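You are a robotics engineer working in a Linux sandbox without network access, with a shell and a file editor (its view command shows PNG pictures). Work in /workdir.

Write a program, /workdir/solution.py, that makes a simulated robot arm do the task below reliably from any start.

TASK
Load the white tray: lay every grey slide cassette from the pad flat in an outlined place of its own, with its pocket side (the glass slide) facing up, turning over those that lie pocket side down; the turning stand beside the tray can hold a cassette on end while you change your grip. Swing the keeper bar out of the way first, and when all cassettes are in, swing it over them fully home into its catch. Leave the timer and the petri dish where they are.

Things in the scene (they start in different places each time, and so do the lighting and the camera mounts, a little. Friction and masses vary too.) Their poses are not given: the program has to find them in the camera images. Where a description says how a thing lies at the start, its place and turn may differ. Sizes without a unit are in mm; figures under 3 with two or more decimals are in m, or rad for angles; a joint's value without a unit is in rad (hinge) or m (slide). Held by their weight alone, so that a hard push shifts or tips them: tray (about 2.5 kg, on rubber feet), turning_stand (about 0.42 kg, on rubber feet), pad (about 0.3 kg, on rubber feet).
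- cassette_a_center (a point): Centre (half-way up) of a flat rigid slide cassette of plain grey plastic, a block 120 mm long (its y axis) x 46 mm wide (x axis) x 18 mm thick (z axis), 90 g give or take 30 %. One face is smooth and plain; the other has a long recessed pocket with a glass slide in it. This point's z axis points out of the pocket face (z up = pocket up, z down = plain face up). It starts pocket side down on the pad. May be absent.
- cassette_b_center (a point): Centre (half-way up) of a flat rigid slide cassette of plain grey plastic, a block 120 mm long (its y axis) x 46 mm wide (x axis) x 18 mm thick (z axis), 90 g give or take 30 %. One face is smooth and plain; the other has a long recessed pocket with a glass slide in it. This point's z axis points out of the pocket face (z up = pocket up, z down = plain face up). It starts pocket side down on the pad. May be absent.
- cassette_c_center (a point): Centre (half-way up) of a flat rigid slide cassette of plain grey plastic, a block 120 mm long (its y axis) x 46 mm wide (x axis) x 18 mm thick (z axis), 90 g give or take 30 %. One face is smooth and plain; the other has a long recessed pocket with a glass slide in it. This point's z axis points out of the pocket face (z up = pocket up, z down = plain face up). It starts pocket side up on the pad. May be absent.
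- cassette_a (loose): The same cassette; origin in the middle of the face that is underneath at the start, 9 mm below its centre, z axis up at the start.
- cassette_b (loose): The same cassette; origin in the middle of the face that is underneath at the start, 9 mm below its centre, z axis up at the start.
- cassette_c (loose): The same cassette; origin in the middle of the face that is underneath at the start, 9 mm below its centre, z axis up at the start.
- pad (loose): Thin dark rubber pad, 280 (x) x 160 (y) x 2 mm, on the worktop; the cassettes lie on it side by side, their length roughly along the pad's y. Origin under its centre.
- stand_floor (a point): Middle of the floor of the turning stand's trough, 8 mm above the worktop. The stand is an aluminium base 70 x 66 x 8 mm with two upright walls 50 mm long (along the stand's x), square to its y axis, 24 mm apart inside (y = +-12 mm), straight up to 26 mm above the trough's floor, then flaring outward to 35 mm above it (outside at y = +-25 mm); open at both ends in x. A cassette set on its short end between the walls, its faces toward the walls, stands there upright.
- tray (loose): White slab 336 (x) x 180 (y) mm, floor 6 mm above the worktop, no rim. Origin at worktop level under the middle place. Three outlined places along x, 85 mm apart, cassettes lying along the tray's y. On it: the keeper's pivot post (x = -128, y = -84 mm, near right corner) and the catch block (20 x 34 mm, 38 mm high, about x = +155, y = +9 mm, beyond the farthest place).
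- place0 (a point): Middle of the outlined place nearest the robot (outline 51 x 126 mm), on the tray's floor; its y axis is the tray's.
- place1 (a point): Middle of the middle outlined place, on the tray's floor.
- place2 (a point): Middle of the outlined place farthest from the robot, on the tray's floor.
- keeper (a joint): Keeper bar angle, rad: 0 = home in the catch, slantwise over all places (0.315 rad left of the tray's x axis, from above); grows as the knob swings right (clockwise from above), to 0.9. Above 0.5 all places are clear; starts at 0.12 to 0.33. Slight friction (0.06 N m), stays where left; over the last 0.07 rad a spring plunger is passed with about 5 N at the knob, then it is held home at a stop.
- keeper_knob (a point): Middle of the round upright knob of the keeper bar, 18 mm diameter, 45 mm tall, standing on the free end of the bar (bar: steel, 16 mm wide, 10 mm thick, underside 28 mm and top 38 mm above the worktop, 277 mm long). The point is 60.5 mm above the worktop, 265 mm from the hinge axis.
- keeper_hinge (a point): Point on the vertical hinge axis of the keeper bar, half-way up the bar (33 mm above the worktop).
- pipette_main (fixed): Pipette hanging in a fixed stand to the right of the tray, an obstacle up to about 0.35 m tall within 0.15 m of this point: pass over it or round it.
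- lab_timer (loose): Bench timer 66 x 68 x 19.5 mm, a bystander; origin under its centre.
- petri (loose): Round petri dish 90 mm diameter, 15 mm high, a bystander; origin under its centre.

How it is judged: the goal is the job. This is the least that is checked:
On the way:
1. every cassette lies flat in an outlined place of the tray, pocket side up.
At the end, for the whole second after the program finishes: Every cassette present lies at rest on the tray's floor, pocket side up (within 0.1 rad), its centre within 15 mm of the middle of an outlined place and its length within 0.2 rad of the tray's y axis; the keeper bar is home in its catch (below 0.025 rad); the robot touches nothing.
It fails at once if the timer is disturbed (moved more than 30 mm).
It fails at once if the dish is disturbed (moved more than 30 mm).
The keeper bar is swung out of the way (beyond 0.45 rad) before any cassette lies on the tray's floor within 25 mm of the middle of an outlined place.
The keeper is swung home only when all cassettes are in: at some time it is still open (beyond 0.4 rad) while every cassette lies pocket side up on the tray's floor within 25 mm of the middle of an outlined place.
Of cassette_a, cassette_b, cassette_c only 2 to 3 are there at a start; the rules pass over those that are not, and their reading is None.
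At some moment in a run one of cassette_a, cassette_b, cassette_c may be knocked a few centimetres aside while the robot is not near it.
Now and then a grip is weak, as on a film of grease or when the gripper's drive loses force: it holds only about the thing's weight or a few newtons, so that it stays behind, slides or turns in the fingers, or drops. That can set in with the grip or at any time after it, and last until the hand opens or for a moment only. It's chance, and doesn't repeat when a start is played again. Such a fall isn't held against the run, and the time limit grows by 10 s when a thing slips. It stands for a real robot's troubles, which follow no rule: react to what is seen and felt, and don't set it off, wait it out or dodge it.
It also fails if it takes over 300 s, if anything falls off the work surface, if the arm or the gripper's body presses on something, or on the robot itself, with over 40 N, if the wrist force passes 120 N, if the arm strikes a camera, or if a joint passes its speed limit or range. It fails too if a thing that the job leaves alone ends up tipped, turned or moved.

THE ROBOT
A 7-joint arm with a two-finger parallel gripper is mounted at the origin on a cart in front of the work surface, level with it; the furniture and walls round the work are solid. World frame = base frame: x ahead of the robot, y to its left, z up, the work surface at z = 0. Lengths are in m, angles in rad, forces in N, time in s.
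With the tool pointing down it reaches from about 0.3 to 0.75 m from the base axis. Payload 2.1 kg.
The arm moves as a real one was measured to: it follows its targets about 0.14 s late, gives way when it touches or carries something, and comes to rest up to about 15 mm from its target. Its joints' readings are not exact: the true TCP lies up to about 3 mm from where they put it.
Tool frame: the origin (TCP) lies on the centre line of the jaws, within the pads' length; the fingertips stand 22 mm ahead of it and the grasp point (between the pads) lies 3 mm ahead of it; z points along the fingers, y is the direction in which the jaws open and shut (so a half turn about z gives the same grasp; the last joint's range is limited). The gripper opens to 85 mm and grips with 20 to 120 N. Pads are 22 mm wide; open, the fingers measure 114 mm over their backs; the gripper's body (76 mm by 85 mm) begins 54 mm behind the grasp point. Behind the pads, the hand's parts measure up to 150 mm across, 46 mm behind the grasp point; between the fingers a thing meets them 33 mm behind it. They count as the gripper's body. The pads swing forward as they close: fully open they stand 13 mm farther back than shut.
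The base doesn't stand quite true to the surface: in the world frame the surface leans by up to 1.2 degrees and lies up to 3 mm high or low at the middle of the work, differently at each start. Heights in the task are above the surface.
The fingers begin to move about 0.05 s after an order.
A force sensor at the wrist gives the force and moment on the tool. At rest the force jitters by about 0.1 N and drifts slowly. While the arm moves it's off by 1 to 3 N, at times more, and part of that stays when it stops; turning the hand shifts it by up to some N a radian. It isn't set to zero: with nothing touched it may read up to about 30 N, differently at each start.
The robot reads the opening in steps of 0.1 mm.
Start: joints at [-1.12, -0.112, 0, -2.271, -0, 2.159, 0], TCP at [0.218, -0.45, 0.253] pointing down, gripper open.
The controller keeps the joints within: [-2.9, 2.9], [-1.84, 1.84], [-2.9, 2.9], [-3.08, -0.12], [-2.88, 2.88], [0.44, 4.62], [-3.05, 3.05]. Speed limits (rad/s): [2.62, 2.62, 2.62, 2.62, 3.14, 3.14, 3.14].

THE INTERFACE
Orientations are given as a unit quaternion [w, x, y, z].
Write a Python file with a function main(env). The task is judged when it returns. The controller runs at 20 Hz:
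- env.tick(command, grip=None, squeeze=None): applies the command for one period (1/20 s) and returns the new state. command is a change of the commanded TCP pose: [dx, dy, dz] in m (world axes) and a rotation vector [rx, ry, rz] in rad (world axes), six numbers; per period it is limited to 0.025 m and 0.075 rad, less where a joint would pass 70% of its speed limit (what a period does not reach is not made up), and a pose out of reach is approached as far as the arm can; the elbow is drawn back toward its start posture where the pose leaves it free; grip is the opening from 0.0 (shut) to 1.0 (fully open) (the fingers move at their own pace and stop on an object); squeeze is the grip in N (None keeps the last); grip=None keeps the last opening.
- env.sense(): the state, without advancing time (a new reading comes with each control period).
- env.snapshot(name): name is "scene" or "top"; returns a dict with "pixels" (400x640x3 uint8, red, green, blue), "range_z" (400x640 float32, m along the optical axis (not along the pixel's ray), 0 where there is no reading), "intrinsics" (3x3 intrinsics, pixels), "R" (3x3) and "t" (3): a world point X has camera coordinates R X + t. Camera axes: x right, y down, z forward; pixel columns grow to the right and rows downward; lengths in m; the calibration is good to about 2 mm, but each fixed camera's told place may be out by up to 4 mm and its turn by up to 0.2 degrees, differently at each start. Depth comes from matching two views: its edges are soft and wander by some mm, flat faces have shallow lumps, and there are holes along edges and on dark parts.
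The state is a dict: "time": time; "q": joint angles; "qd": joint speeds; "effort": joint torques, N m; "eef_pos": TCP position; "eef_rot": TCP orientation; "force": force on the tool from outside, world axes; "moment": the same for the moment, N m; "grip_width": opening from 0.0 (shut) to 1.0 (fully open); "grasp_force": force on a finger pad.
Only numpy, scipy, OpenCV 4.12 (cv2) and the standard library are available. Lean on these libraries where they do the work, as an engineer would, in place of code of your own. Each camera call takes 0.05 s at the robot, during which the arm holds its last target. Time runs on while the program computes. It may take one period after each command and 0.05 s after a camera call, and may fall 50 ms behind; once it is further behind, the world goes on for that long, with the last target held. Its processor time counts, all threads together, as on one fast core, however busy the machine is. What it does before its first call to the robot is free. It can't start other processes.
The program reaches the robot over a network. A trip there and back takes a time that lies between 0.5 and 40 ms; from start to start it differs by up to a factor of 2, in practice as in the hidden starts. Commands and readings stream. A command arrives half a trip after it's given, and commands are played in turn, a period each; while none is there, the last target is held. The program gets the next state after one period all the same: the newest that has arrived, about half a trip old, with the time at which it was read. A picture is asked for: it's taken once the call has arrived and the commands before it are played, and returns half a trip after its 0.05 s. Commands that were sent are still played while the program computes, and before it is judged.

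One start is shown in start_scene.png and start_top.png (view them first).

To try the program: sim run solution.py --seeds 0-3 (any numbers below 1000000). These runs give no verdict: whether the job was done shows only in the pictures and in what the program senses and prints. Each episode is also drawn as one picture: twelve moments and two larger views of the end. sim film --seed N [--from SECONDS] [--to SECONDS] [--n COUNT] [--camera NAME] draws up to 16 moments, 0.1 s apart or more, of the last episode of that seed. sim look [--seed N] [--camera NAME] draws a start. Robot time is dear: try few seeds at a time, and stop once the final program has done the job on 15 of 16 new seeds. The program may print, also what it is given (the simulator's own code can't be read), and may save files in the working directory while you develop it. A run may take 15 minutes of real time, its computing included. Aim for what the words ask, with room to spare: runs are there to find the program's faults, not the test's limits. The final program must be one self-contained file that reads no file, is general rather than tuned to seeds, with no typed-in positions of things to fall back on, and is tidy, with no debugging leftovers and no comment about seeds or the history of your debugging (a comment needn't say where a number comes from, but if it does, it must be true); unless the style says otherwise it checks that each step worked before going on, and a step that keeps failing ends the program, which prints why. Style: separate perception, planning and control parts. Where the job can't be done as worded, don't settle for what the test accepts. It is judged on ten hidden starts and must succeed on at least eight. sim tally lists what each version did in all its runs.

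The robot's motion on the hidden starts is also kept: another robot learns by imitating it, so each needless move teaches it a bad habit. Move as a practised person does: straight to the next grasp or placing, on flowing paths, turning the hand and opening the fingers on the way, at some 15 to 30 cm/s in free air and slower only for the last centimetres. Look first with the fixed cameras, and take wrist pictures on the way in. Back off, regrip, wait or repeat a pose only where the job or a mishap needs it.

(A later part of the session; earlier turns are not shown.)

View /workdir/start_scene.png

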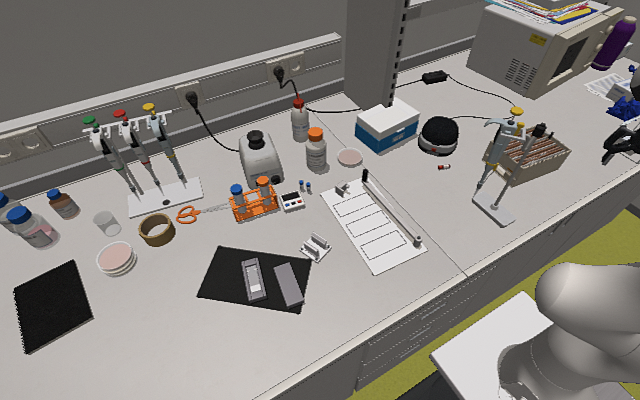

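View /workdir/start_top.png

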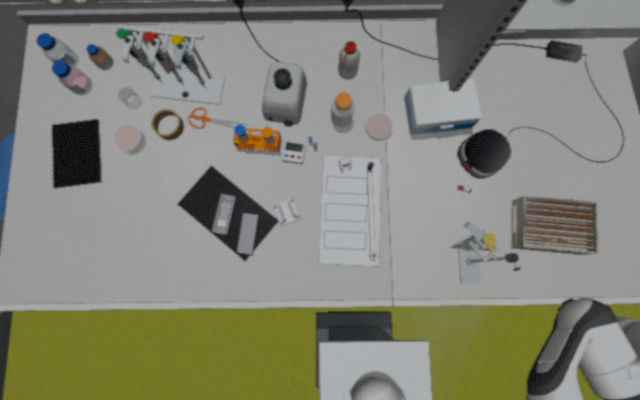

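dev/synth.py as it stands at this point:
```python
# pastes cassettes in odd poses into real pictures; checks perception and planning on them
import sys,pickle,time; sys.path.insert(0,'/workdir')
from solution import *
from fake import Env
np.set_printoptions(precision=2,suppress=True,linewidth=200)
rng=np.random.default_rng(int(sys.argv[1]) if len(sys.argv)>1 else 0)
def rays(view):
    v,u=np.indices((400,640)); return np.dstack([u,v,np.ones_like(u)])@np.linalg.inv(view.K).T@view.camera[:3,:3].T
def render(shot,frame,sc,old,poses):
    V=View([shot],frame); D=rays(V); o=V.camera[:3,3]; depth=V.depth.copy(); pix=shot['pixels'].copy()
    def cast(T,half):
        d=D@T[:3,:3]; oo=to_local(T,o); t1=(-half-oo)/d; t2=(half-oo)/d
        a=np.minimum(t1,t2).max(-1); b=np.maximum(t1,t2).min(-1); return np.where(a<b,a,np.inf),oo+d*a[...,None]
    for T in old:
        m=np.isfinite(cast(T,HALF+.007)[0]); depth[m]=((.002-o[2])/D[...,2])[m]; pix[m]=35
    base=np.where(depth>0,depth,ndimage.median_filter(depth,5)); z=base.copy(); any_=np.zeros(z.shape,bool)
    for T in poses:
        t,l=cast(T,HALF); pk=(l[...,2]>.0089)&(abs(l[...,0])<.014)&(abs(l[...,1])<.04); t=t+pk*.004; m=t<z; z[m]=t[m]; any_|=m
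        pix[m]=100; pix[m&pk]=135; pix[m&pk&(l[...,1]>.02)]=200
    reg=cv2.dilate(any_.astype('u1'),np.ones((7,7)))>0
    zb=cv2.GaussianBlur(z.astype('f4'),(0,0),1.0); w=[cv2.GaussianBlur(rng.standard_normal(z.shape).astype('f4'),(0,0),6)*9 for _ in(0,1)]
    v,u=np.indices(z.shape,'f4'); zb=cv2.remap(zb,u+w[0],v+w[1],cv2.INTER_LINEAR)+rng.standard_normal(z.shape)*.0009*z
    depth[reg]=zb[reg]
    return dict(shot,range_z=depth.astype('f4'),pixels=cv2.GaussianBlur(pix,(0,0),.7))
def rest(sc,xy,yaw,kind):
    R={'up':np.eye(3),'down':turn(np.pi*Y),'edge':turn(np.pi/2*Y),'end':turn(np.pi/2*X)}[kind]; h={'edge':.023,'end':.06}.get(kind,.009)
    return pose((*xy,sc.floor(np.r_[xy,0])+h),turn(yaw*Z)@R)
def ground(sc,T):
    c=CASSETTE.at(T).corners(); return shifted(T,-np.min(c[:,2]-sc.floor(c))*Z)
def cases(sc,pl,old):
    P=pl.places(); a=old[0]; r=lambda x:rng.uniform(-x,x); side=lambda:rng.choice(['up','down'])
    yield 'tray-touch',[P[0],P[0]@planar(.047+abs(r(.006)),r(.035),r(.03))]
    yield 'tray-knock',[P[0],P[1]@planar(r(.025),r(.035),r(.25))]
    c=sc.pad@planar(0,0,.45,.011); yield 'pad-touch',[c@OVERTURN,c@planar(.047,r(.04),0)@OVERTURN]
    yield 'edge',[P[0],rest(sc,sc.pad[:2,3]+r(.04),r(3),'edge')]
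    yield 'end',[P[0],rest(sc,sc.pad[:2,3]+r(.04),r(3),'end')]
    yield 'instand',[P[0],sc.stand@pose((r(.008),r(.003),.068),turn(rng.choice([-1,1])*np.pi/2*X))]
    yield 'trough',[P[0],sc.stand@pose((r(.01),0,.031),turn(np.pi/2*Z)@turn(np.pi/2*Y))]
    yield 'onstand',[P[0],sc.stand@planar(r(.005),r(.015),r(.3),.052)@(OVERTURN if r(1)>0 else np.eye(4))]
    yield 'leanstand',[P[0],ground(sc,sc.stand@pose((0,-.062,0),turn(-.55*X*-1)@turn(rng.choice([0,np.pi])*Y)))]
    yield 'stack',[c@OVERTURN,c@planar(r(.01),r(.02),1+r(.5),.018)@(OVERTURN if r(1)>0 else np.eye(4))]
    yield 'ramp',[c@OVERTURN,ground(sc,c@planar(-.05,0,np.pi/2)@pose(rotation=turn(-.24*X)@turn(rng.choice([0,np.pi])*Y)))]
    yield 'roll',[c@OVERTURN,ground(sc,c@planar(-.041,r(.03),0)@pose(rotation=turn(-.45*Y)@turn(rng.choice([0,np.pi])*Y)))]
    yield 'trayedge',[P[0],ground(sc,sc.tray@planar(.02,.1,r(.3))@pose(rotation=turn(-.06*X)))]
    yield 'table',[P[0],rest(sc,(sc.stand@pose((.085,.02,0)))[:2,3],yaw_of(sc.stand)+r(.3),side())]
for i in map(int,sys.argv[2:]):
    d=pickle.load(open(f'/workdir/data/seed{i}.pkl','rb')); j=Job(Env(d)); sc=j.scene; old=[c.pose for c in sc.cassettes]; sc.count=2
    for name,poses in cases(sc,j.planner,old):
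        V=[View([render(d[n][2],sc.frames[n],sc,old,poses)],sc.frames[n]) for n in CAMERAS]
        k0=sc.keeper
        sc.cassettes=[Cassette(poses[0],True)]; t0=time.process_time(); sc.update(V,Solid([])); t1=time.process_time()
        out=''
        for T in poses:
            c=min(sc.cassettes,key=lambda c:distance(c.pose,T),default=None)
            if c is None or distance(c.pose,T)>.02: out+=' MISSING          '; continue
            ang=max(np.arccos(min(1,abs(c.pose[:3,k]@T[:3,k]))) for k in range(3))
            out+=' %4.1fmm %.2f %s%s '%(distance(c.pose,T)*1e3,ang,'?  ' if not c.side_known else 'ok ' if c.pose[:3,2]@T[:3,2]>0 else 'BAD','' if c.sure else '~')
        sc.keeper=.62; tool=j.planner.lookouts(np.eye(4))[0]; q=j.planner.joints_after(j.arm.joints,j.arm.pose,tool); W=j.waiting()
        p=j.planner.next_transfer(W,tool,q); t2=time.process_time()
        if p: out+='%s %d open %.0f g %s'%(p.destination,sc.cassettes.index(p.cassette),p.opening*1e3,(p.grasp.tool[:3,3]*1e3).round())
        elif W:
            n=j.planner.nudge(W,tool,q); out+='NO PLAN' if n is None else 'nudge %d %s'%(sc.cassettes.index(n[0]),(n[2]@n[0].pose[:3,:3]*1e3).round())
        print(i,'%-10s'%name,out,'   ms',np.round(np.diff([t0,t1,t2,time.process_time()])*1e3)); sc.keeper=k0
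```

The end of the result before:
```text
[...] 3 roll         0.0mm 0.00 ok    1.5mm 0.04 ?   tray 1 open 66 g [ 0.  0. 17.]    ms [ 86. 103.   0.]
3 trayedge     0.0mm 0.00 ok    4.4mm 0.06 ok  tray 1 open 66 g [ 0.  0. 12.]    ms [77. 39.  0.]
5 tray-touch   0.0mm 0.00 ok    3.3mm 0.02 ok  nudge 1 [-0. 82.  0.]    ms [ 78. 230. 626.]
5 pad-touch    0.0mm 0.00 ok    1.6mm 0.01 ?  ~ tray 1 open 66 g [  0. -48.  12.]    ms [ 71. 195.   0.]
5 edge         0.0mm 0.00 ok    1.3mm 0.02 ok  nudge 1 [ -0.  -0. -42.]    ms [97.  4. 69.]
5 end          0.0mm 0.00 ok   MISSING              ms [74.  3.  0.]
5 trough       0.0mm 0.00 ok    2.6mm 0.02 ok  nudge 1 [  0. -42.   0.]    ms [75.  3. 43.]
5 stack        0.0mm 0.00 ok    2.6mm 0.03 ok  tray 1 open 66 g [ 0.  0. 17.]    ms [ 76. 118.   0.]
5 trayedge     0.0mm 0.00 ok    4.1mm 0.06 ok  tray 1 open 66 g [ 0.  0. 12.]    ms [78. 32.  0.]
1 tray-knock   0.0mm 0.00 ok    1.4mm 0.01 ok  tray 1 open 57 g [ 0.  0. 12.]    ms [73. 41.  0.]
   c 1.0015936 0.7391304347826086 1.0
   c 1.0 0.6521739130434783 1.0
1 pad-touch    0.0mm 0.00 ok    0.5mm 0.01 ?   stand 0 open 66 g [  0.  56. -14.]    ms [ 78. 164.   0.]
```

```bash
cd /workdir; export OMP_NUM_THREADS=1 OPENBLAS_NUM_THREADS=1; sed 's/^        k0=sc.keeper/        if name=="pad-touch" and i==1: cv2.imwrite("pics\/a.png",cv2.resize(cv2.applyColorMap(np.clip(V[0].cloud[220:340,180:340,2]*6000+40,0,255).astype("u1"),cv2.COLORMAP_TURBO),None,fx=5,fy=5,interpolation=0))\n&/' dev/synth.py > dev/s2.py; python3 dev/s2.py 0 0 1 >/dev/null; python3 dev/mk.py; sim run dev/traced.py --seeds 0-2
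```

View /workdir/pics/a.png

```text
seed 0: ran (41.26 s, 0.83 s of it while the program computed)
  peaks (forces smoothed over 0.04 s; joint_speed as a share of its limit): {'wrist_N': 11.26, 'joint_speed': 0.56}
  printed:
      start 0.57 k=0.183 st=[511.2 301.9] 21 [437.7 540.9  11. ] -90 z-1.00 | [352.2 374.8  11. ] 94 z1.00 tray [527.8  45.7] -0.4
      4.33-5.12 descend h=1.4 off=[ 1.  -1.6]
      5.47-6.67 crank False
      6.83-6.83 update km=0.649 k=0.607 st=[511.2 301.9] 21 [437.7 540.9  11. ] -90 z-1.00 | [352.2 374.8  11. ] 94 z1.00
      6.83-6.83 next_transfer tray open 66 g=[ 0.   0.  12.4] from [352.2 374.8  11. ]
      9.87-9.87 update km=9 k=0.607 st=[511.2 301.9] 21 [437.7 540.9  11. ] -90 z-1.00 | [352.2 374.8  11. ] 94 z1.00
      9.87-10.62 descend h=1.3 off=[-0.1 -0.9]
      13.18-13.18 held_pose same ev=(151, 0) d=[3.5 0.2 2.2]
      13.18-14.03 descend h=0.5 off=[-0.3  0.2]
      14.18-14.18 update km=9 k=0.607 st=[511.2 301.9] 21 [437.7 540.9  11. ] -90 z-1.00 | [442.5  46.5  15. ] 180 z1.00
      14.18-14.18 next_transfer stand open 66 g=[  0.   13.9 -14.5] from [437.7 540.9  11. ]
      17.42-17.42 update km=0.621 k=0.607 st=[511.2 301.9] 21 [437.7 540.9  11. ] -90 z-1.00 | [442.5  46.5  15. ] 180 z1.00
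      17.42-18.12 descend h=1.4 off=[-0.7 -1.4]
      20.92-20.92 held_pose same ev=(14, 2) d=[-1.3  0.7 -3.2]
      20.92-21.77 descend h=1.6 off=[ 0.4 -0.9]
      21.87-21.87 next_transfer tray open 82 g=[ 0.  13.9 14.5] from [511.6 301.   68. ]
      23.92-23.92 update km=0.652 k=0.652 st=[511.2 301.9] 21 [442.5  46.5  15. ] 180 z1.00 | [511.6 301.   68. ] 21 z0.00
      23.92-24.67 descend h=0.7 off=[-1.5 -0.1]
      27.68-27.68 held_pose same ev=(142, 0) d=[-3.8 -0.3 -0.8]
      27.68-28.48 descend h=2.4 off=[ 0.7 -0.9]
      28.62-28.62 update km=9 k=0.652 st=[511.2 301.9] 21 [442.5  46.5  15. ] 180 z1.00 | [528.6  44.8  15. ] -0 z1.00u
      31.07-32.02 descend h=1.1 off=[-1.2  1.3]
      32.13-32.13 update km=0.647 k=0.652 st=[511.2 301.9] 21 [442.5  46.5  15. ] 180 z1.00 | [528.6  44.8  15. ] -0 z1.00
      32.48-34.83 crank True
      35.89-35.89 update km=0.058 k=0.036 st=[511.2 301.9] 21 [442.5  46.5  15. ] 180 z1.00 | [528.6  44.8  15. ] -0 z1.00
    35.9 s: the keeper is not home
      35.99-35.99 update km=0.05 k=0.036 st=[511.2 301.9] 21 [442.5  46.5  15. ] 180 z1.00 | [528.6  44.8  15. ] -0 z1.00
      36.49-37.39 descend h=1.1 off=[-1.1  0.3]
      37.50-37.50 update km=0.053 k=0.036 st=[511.2 301.9] 21 [442.5  46.5  15. ] 180 z1.00 | [528.6  44.8  15. ] -0 z1.00
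      37.90-38.80 crank False
      39.86-39.86 update km=-0.007 k=-0.019 st=[511.2 301.9] 21 [442.5  46.5  15. ] 180 z1.00 | [528.6  44.8  15. ] -0 z1.00
    Done: every cassette is in the tray and the keeper is home.
    /workdir/data/r_0.45633.pkl
seed 1: ran (67.58 s, 2.2 s of it while the program computed)
  peaks (forces smoothed over 0.04 s; joint_speed as a share of its limit): {'wrist_N': 18.19, 'joint_speed': 0.56}
  printed:
      start 0.62 k=0.203 st=[471.4 251.9] 35 [424.9 425.6  11. ] -84 z-1.00 | [476.2 506.1  11. ] -89 z-1.00 | [382.7 337.5   8. ] 91 z1.00 tray [528.9  63.1] -1.2
      4.63-5.43 descend h=1.4 off=[ 0.6 -1.4]
      5.78-6.93 crank False
      7.09-7.09 update km=0.633 k=0.610 st=[471.4 251.9] 35 [424.9 425.6  11. ] -84 z-1.00 | [476.2 506.1  11. ] -89 z-1.00 | [382.7 337.5   8. ] 91 z1.00
      7.09-7.09 next_transfer tray open 66 g=[ 0.   0.  12.4] from [382.7 337.5   8. ]
      9.96-9.96 update km=0.637 k=0.610 st=[471.4 251.9] 35 [424.9 425.6  11. ] -84 z-1.00 | [476.2 506.1  11. ] -89 z-1.00 | [382.7 337.5   8. ] 91 z1.00
      9.96-10.91 descend h=1.0 off=[0.1 0. ]
    11.0 s: the fingers closed to 66 mm instead of 46 mm
      11.22-11.22 update km=0.629 k=0.610 st=[471.4 251.9] 35 [424.9 425.6  11. ] -84 z-1.00 | [476.2 506.1  11. ] -89 z-1.00 | [382.7 337.5   8. ] 91 z1.00
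      11.22-11.22 next_transfer tray open 66 g=[ 0.   0.  12.4] from [382.7 337.5   8. ]
      11.78-11.78 update km=9 k=0.610 st=[471.4 251.9] 35 [424.9 425.6  11. ] -84 z-1.00 | [476.2 506.1  11. ] -89 z-1.00 | [382.7 337.5   8. ] 91 z1.00
      11.78-12.47 descend h=1.0 off=[-1.8 -0.3]
    12.5 s: the fingers closed to 66 mm instead of 46 mm
      12.79-12.79 update km=0.612 k=0.610 st=[471.4 251.9] 35 [424.9 425.6  11. ] -84 z-1.00 | [476.2 506.1  11. ] -89 z-1.00 | [382.7 337.5   8. ] 91 z1.00
      12.79-12.79 next_transfer stand open 66 g=[  0.   13.9 -14.5] from [424.9 425.6  11. ]
      14.60-14.60 update km=0.612 k=0.610 st=[471.4 251.9] 35 [424.9 425.6  11. ] -84 z-1.00 | [476.2 506.1  11. ] -89 z-1.00 | [382.7 337.5   8. ] 91 z1.00
      14.60-15.45 descend h=0.7 off=[-0.1 -0.3]
      18.36-18.36 held_pose same ev=(13, 3) d=[ 0.7  3.  -4.6]
      18.36-19.51 descend h=0.2 off=[ 0.6 -0.8]
      19.61-19.61 next_transfer tray open 82 g=[ 0.  13.9 14.5] from [472.  251.1  68. ]
      21.72-21.72 update km=0.631 k=0.610 st=[471.4 251.9] 35 [476.2 506.1  11. ] -89 z-1.00 | [382.7 337.5   8. ] 91 z1.00 | [472.  251.1  68. ] 35 z0.00
      21.72-22.47 descend h=0.7 off=[-0.3  1.3]
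      25.38-25.38 held_pose same ev=(136, 0) d=[ 0.2  6.6 -0.2]
      25.38-26.23 descend h=2.2 off=[ 0.5 -0.3]
      26.39-26.39 update km=9 k=0.610 st=[471.4 251.9] 35 [476.2 506.1  11. ] -89 z-1.00 | [382.7 337.5   8. ] 91 z1.00 | [444.5  64.5  15. ] -1 z1.00u
      26.39-26.39 next_transfer stand open 66 g=[  0.   13.9 -14.5] from [476.2 506.1  11. ]
      29.38-29.38 update km=0.615 k=0.610 st=[471.4 251.9] 35 [476.2 506.1  11. ] -89 z-1.00 | [382.7 337.5   8. ] 91 z1.00 | [444.5  64.5  15. ] -1 z1.00
      29.38-30.12 descend h=0.4 off=[-0.9 -0.6]
      32.98-32.98 held_pose same ev=(13, 3) d=[ 2.   3.2 -5.4]
      32.98-33.93 descend h=1.0 off=[-1.2 -2.7]
      34.03-34.03 next_transfer tray open 82 g=[ 0.  13.9 14.5] from [470.1 249.1  68. ]
      36.09-36.09 update km=0.631 k=0.610 st=[471.4 251.9] 35 [382.7 337.5   8. ] 91 z1.00 | [444.5  64.5  15. ] -1 z1.00 | [470.1 249.1  68. ] 35 z0.00
      36.09-36.84 descend h=0.6 off=[-0.3  1.3]
      39.75-39.75 held_pose same ev=(133, 0) d=[-3.   8.5  0.2]
      39.75-40.45 descend h=2.8 off=[-0.1 -1. ]
      40.62-40.62 update km=9 k=0.610 st=[471.4 251.9] 35 [382.7 337.5   8. ] 91 z1.00 | [444.5  64.5  15. ] -1 z1.00 | [528.9  62.1  15. ] -1 z1.00u
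      40.62-40.62 next_transfer None
      43.39-44.29 descend h=1.1 off=[-1.  -0.5]
    45.1 s: a cassette was hemmed in and had to be pushed
      45.26-45.26 update km=0.61 k=0.610 st=[471.4 251.9] 35 [444.5  64.5  15. ] -1 z1.00 | [493.8 118.4  11.9] -175 z1.00
      48.14-48.14 update km=0.619 k=0.610 st=[471.4 251.9] 35 [444.5  64.5  15. ] -1 z1.00 | [493.8 118.4  11.9] -175 z1.00 | [383.7 307.5  11. ] 91 z1.00
      48.14-48.14 next_transfer tray open 66 g=[ 0.   0.  12.4] from [383.7 307.5  11. ]
      50.30-50.30 update km=0.629 k=0.610 st=[471.4 251.9] 35 [444.5  64.5  15. ] -1 z1.00 | [493.8 118.4  11.9] -175 z1.00 | [383.7 307.5  11. ] 91 z1.00
      50.30-51.05 descend h=0.1 off=[-0.6 -0.2]
      53.66-53.66 held_pose same ev=(142, 1) d=[ 1.5 -1.4  1.2]
      53.66-54.46 descend h=1.1 off=[-1.3 -0.5]
      54.62-54.62 update km=0.63 k=0.610 st=[471.4 251.9] 35 [444.5  64.5  15. ] -1 z1.00 | [493.8 118.4  11.9] -175 z1.00 | [609.6  60.8  15. ] 179 z1.00
      54.62-54.62 next_transfer tray open 66 g=[  0.  -32.   12.4] from [493.8 118.4  11.9]
      56.20-56.20 update km=9 k=0.610 st=[471.4 251.9] 35 [444.5  64.5  15. ] -1 z1.00 | [493.8 118.4  11.9] -175 z1.00 | [609.6  60.8  15. ] 179 z1.00
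      56.20-56.80 descend h=1.4 off=[-3.2 -0.8]
      58.21-58.21 held_pose same ev=(83, 2) d=[ 3.2 -6.   6.3]
      58.21-59.06 descend h=-1.3 off=[ 1.1 -1.3]
      59.23-59.23 update km=9 k=0.610 st=[471.4 251.9] 35 [444.1  65.2  15. ] 4 z1.00 | [609.6  60.8  15. ] 179 z1.00 | [530.1  61.8  15. ] 179 z1.00
      61.48-62.23 descend h=1.3 off=[-1.7  1.4]
      62.35-62.35 update km=0.623 k=0.610 st=[471.4 251.9] 35 [444.1  65.2  15. ] 4 z1.00 | [609.6  60.8  15. ] 179 z1.00 | [530.1  61.8  15. ] 179 z1.00
      62.76-65.11 crank False
      66.17-66.17 update km=-0.012 k=-0.011 st=[471.4 251.9] 35 [444.1  65.2  15. ] 4 z1.00 | [609.6  60.8  15. ] 179 z1.00 | [531.4  66.4  15. ] -177 z1.00
    Done: every cassette is in the tray and the keeper is home.
    /workdir/data/r_0.48056.pkl
seed 2: ran (52.61 s, 1.07 s of it while the program computed)
  peaks (forces smoothed over 0.04 s; joint_speed as a share of its limit): {'wrist_N': 12.91, 'joint_speed': 0.56}
  printed:
      start 0.66 k=0.297 st=[509.2 198. ] 26 [436.5 306.6  11. ] -85 z-1.00 | [509.2 470.9   8. ] 92 z1.00 | [487.1 379.3  11. ] -88 z-1.00 tray [582.3 -19.3] -6.6
      4.12-5.03 descend h=0.6 off=[-1.2 -0.8]
      5.38-6.38 crank False
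      6.53-6.53 update km=0.623 k=0.607 st=[509.2 198. ] 26 [436.5 306.6  11. ] -85 z-1.00 | [509.2 470.9   8. ] 92 z1.00 | [487.1 379.3  11. ] -88 z-1.00
      6.53-6.53 next_transfer tray open 66 g=[ 0.   0.  12.4] from [509.2 470.9   8. ]
      10.03-10.03 update km=9 k=0.607 st=[509.2 198. ] 26 [436.5 306.6  11. ] -85 z-1.00 | [509.2 470.9   8. ] 92 z1.00 | [487.1 379.3  11. ] -88 z-1.00
      10.03-10.78 descend h=0.5 off=[ 0.1 -1.7]
      13.73-13.73 held_pose same ev=(133, 3) d=[ 0.2 -5.4  2.2]
      13.73-14.68 descend h=-2.8 off=[-0.9  0.5]
      14.84-14.84 update km=9 k=0.607 st=[509.2 198. ] 26 [436.5 306.6  11. ] -85 z-1.00 | [487.1 379.3  11. ] -88 z-1.00 | [496.9  -9.   15. ] 173 z1.00
      14.84-14.84 next_transfer stand open 54 g=[  0.  -13.9 -14.5] from [436.5 306.6  11. ]
      17.37-17.37 update km=9 k=0.607 st=[509.2 198. ] 26 [436.5 306.6  11. ] -85 z-1.00 | [487.1 379.3  11. ] -88 z-1.00 | [496.9  -9.   15. ] 173 z1.00
      17.37-18.07 descend h=0.8 off=[-2.1 -0.1]
      20.48-20.48 held_pose same ev=(17, 0) d=[ 0.2 -1.7 -4. ]
      20.48-22.18 descend h=-4.9 off=[1.4 0.4]
      22.27-22.27 next_transfer tray open 82 g=[  0.  -13.9  14.5] from [510.7 198.4  68. ]
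      24.38-24.38 update km=0.622 k=0.607 st=[509.2 198. ] 26 [487.1 379.3  11. ] -88 z-1.00 | [496.9  -9.   15. ] 173 z1.00 | [510.7 198.4  68. ] -154 z-0.00
      24.38-25.12 descend h=0.7 off=[-0.7  1.1]
      28.07-28.07 held_pose same ev=(143, 2) d=[ 2.4 -3.   2.4]
      28.07-28.82 descend h=0.1 off=[-0.  -0.6]
      28.98-28.98 update km=9 k=0.607 st=[509.2 198. ] 26 [487.1 379.3  11. ] -88 z-1.00 | [496.9  -9.   15. ] 173 z1.00 | [582.4 -19.9  15. ] 173 z1.00u
      28.98-28.98 next_transfer stand open 66 g=[  0.   13.9 -14.5] from [487.1 379.3  11. ]
      31.97-31.97 update km=0.6 k=0.607 st=[509.2 198. ] 26 [487.1 379.3  11. ] -88 z-1.00 | [496.9  -9.   15. ] 173 z1.00 | [582.4 -19.9  15. ] 173 z1.00
      31.97-32.67 descend h=1.4 off=[-1.9  0.6]
      35.58-35.58 held_pose same ev=(13, 3) d=[ 2.7  2.1 -1.9]
      35.58-36.83 descend h=-0.6 off=[ 0.8 -1. ]
      36.92-36.92 next_transfer tray open 82 g=[ 0.  13.9 14.5] from [510. 197.  68.]
      38.98-38.98 update km=0.627 k=0.607 st=[509.2 198. ] 26 [496.9  -9.   15. ] 173 z1.00 | [582.4 -19.9  15. ] 173 z1.00 | [510. 197.  68.] 26 z0.00
      38.98-39.73 descend h=0.6 off=[-0.8  0.9]
      42.73-42.73 held_pose same ev=(146, 0) d=[-2.8  3.1  2.6]
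      42.73-43.58 descend h=-0.4 off=[-0. -1.]
      43.73-43.73 update km=9 k=0.607 st=[509.2 198. ] 26 [496.9  -9.   15. ] 173 z1.00 | [582.4 -19.9  15. ] 173 z1.00 | [663.8 -29.9  15. ] -7 z1.00u
      46.14-47.24 descend h=1.5 off=[-0.8  1.5]
      47.35-47.35 update km=0.619 k=0.607 st=[509.2 198. ] 26 [496.9  -9.   15. ] 173 z1.00 | [582.4 -19.9  15. ] 173 z1.00 | [663.8 -29.9  15. ] -7 z1.00
      47.76-50.16 crank True
      51.22-51.22 update km=-0.011 k=-0.003 st=[509.2 198. ] 26 [496.9  -9.   15. ] 173 z1.00 | [582.4 -19.9  15. ] 173 z1.00 | [663.8 -29.9  15. ] -7 z1.00
    Done: every cassette is in the tray and the keeper is home.
    /workdir/data/r_0.44656.pkl
seed 0 drawn, picture: /workdir/pics/film_15_0.png
seed 1 drawn, picture: /workdir/pics/film_15_1.png
seed 2 drawn, picture: /workdir/pics/film_15_2.png
3 run
```

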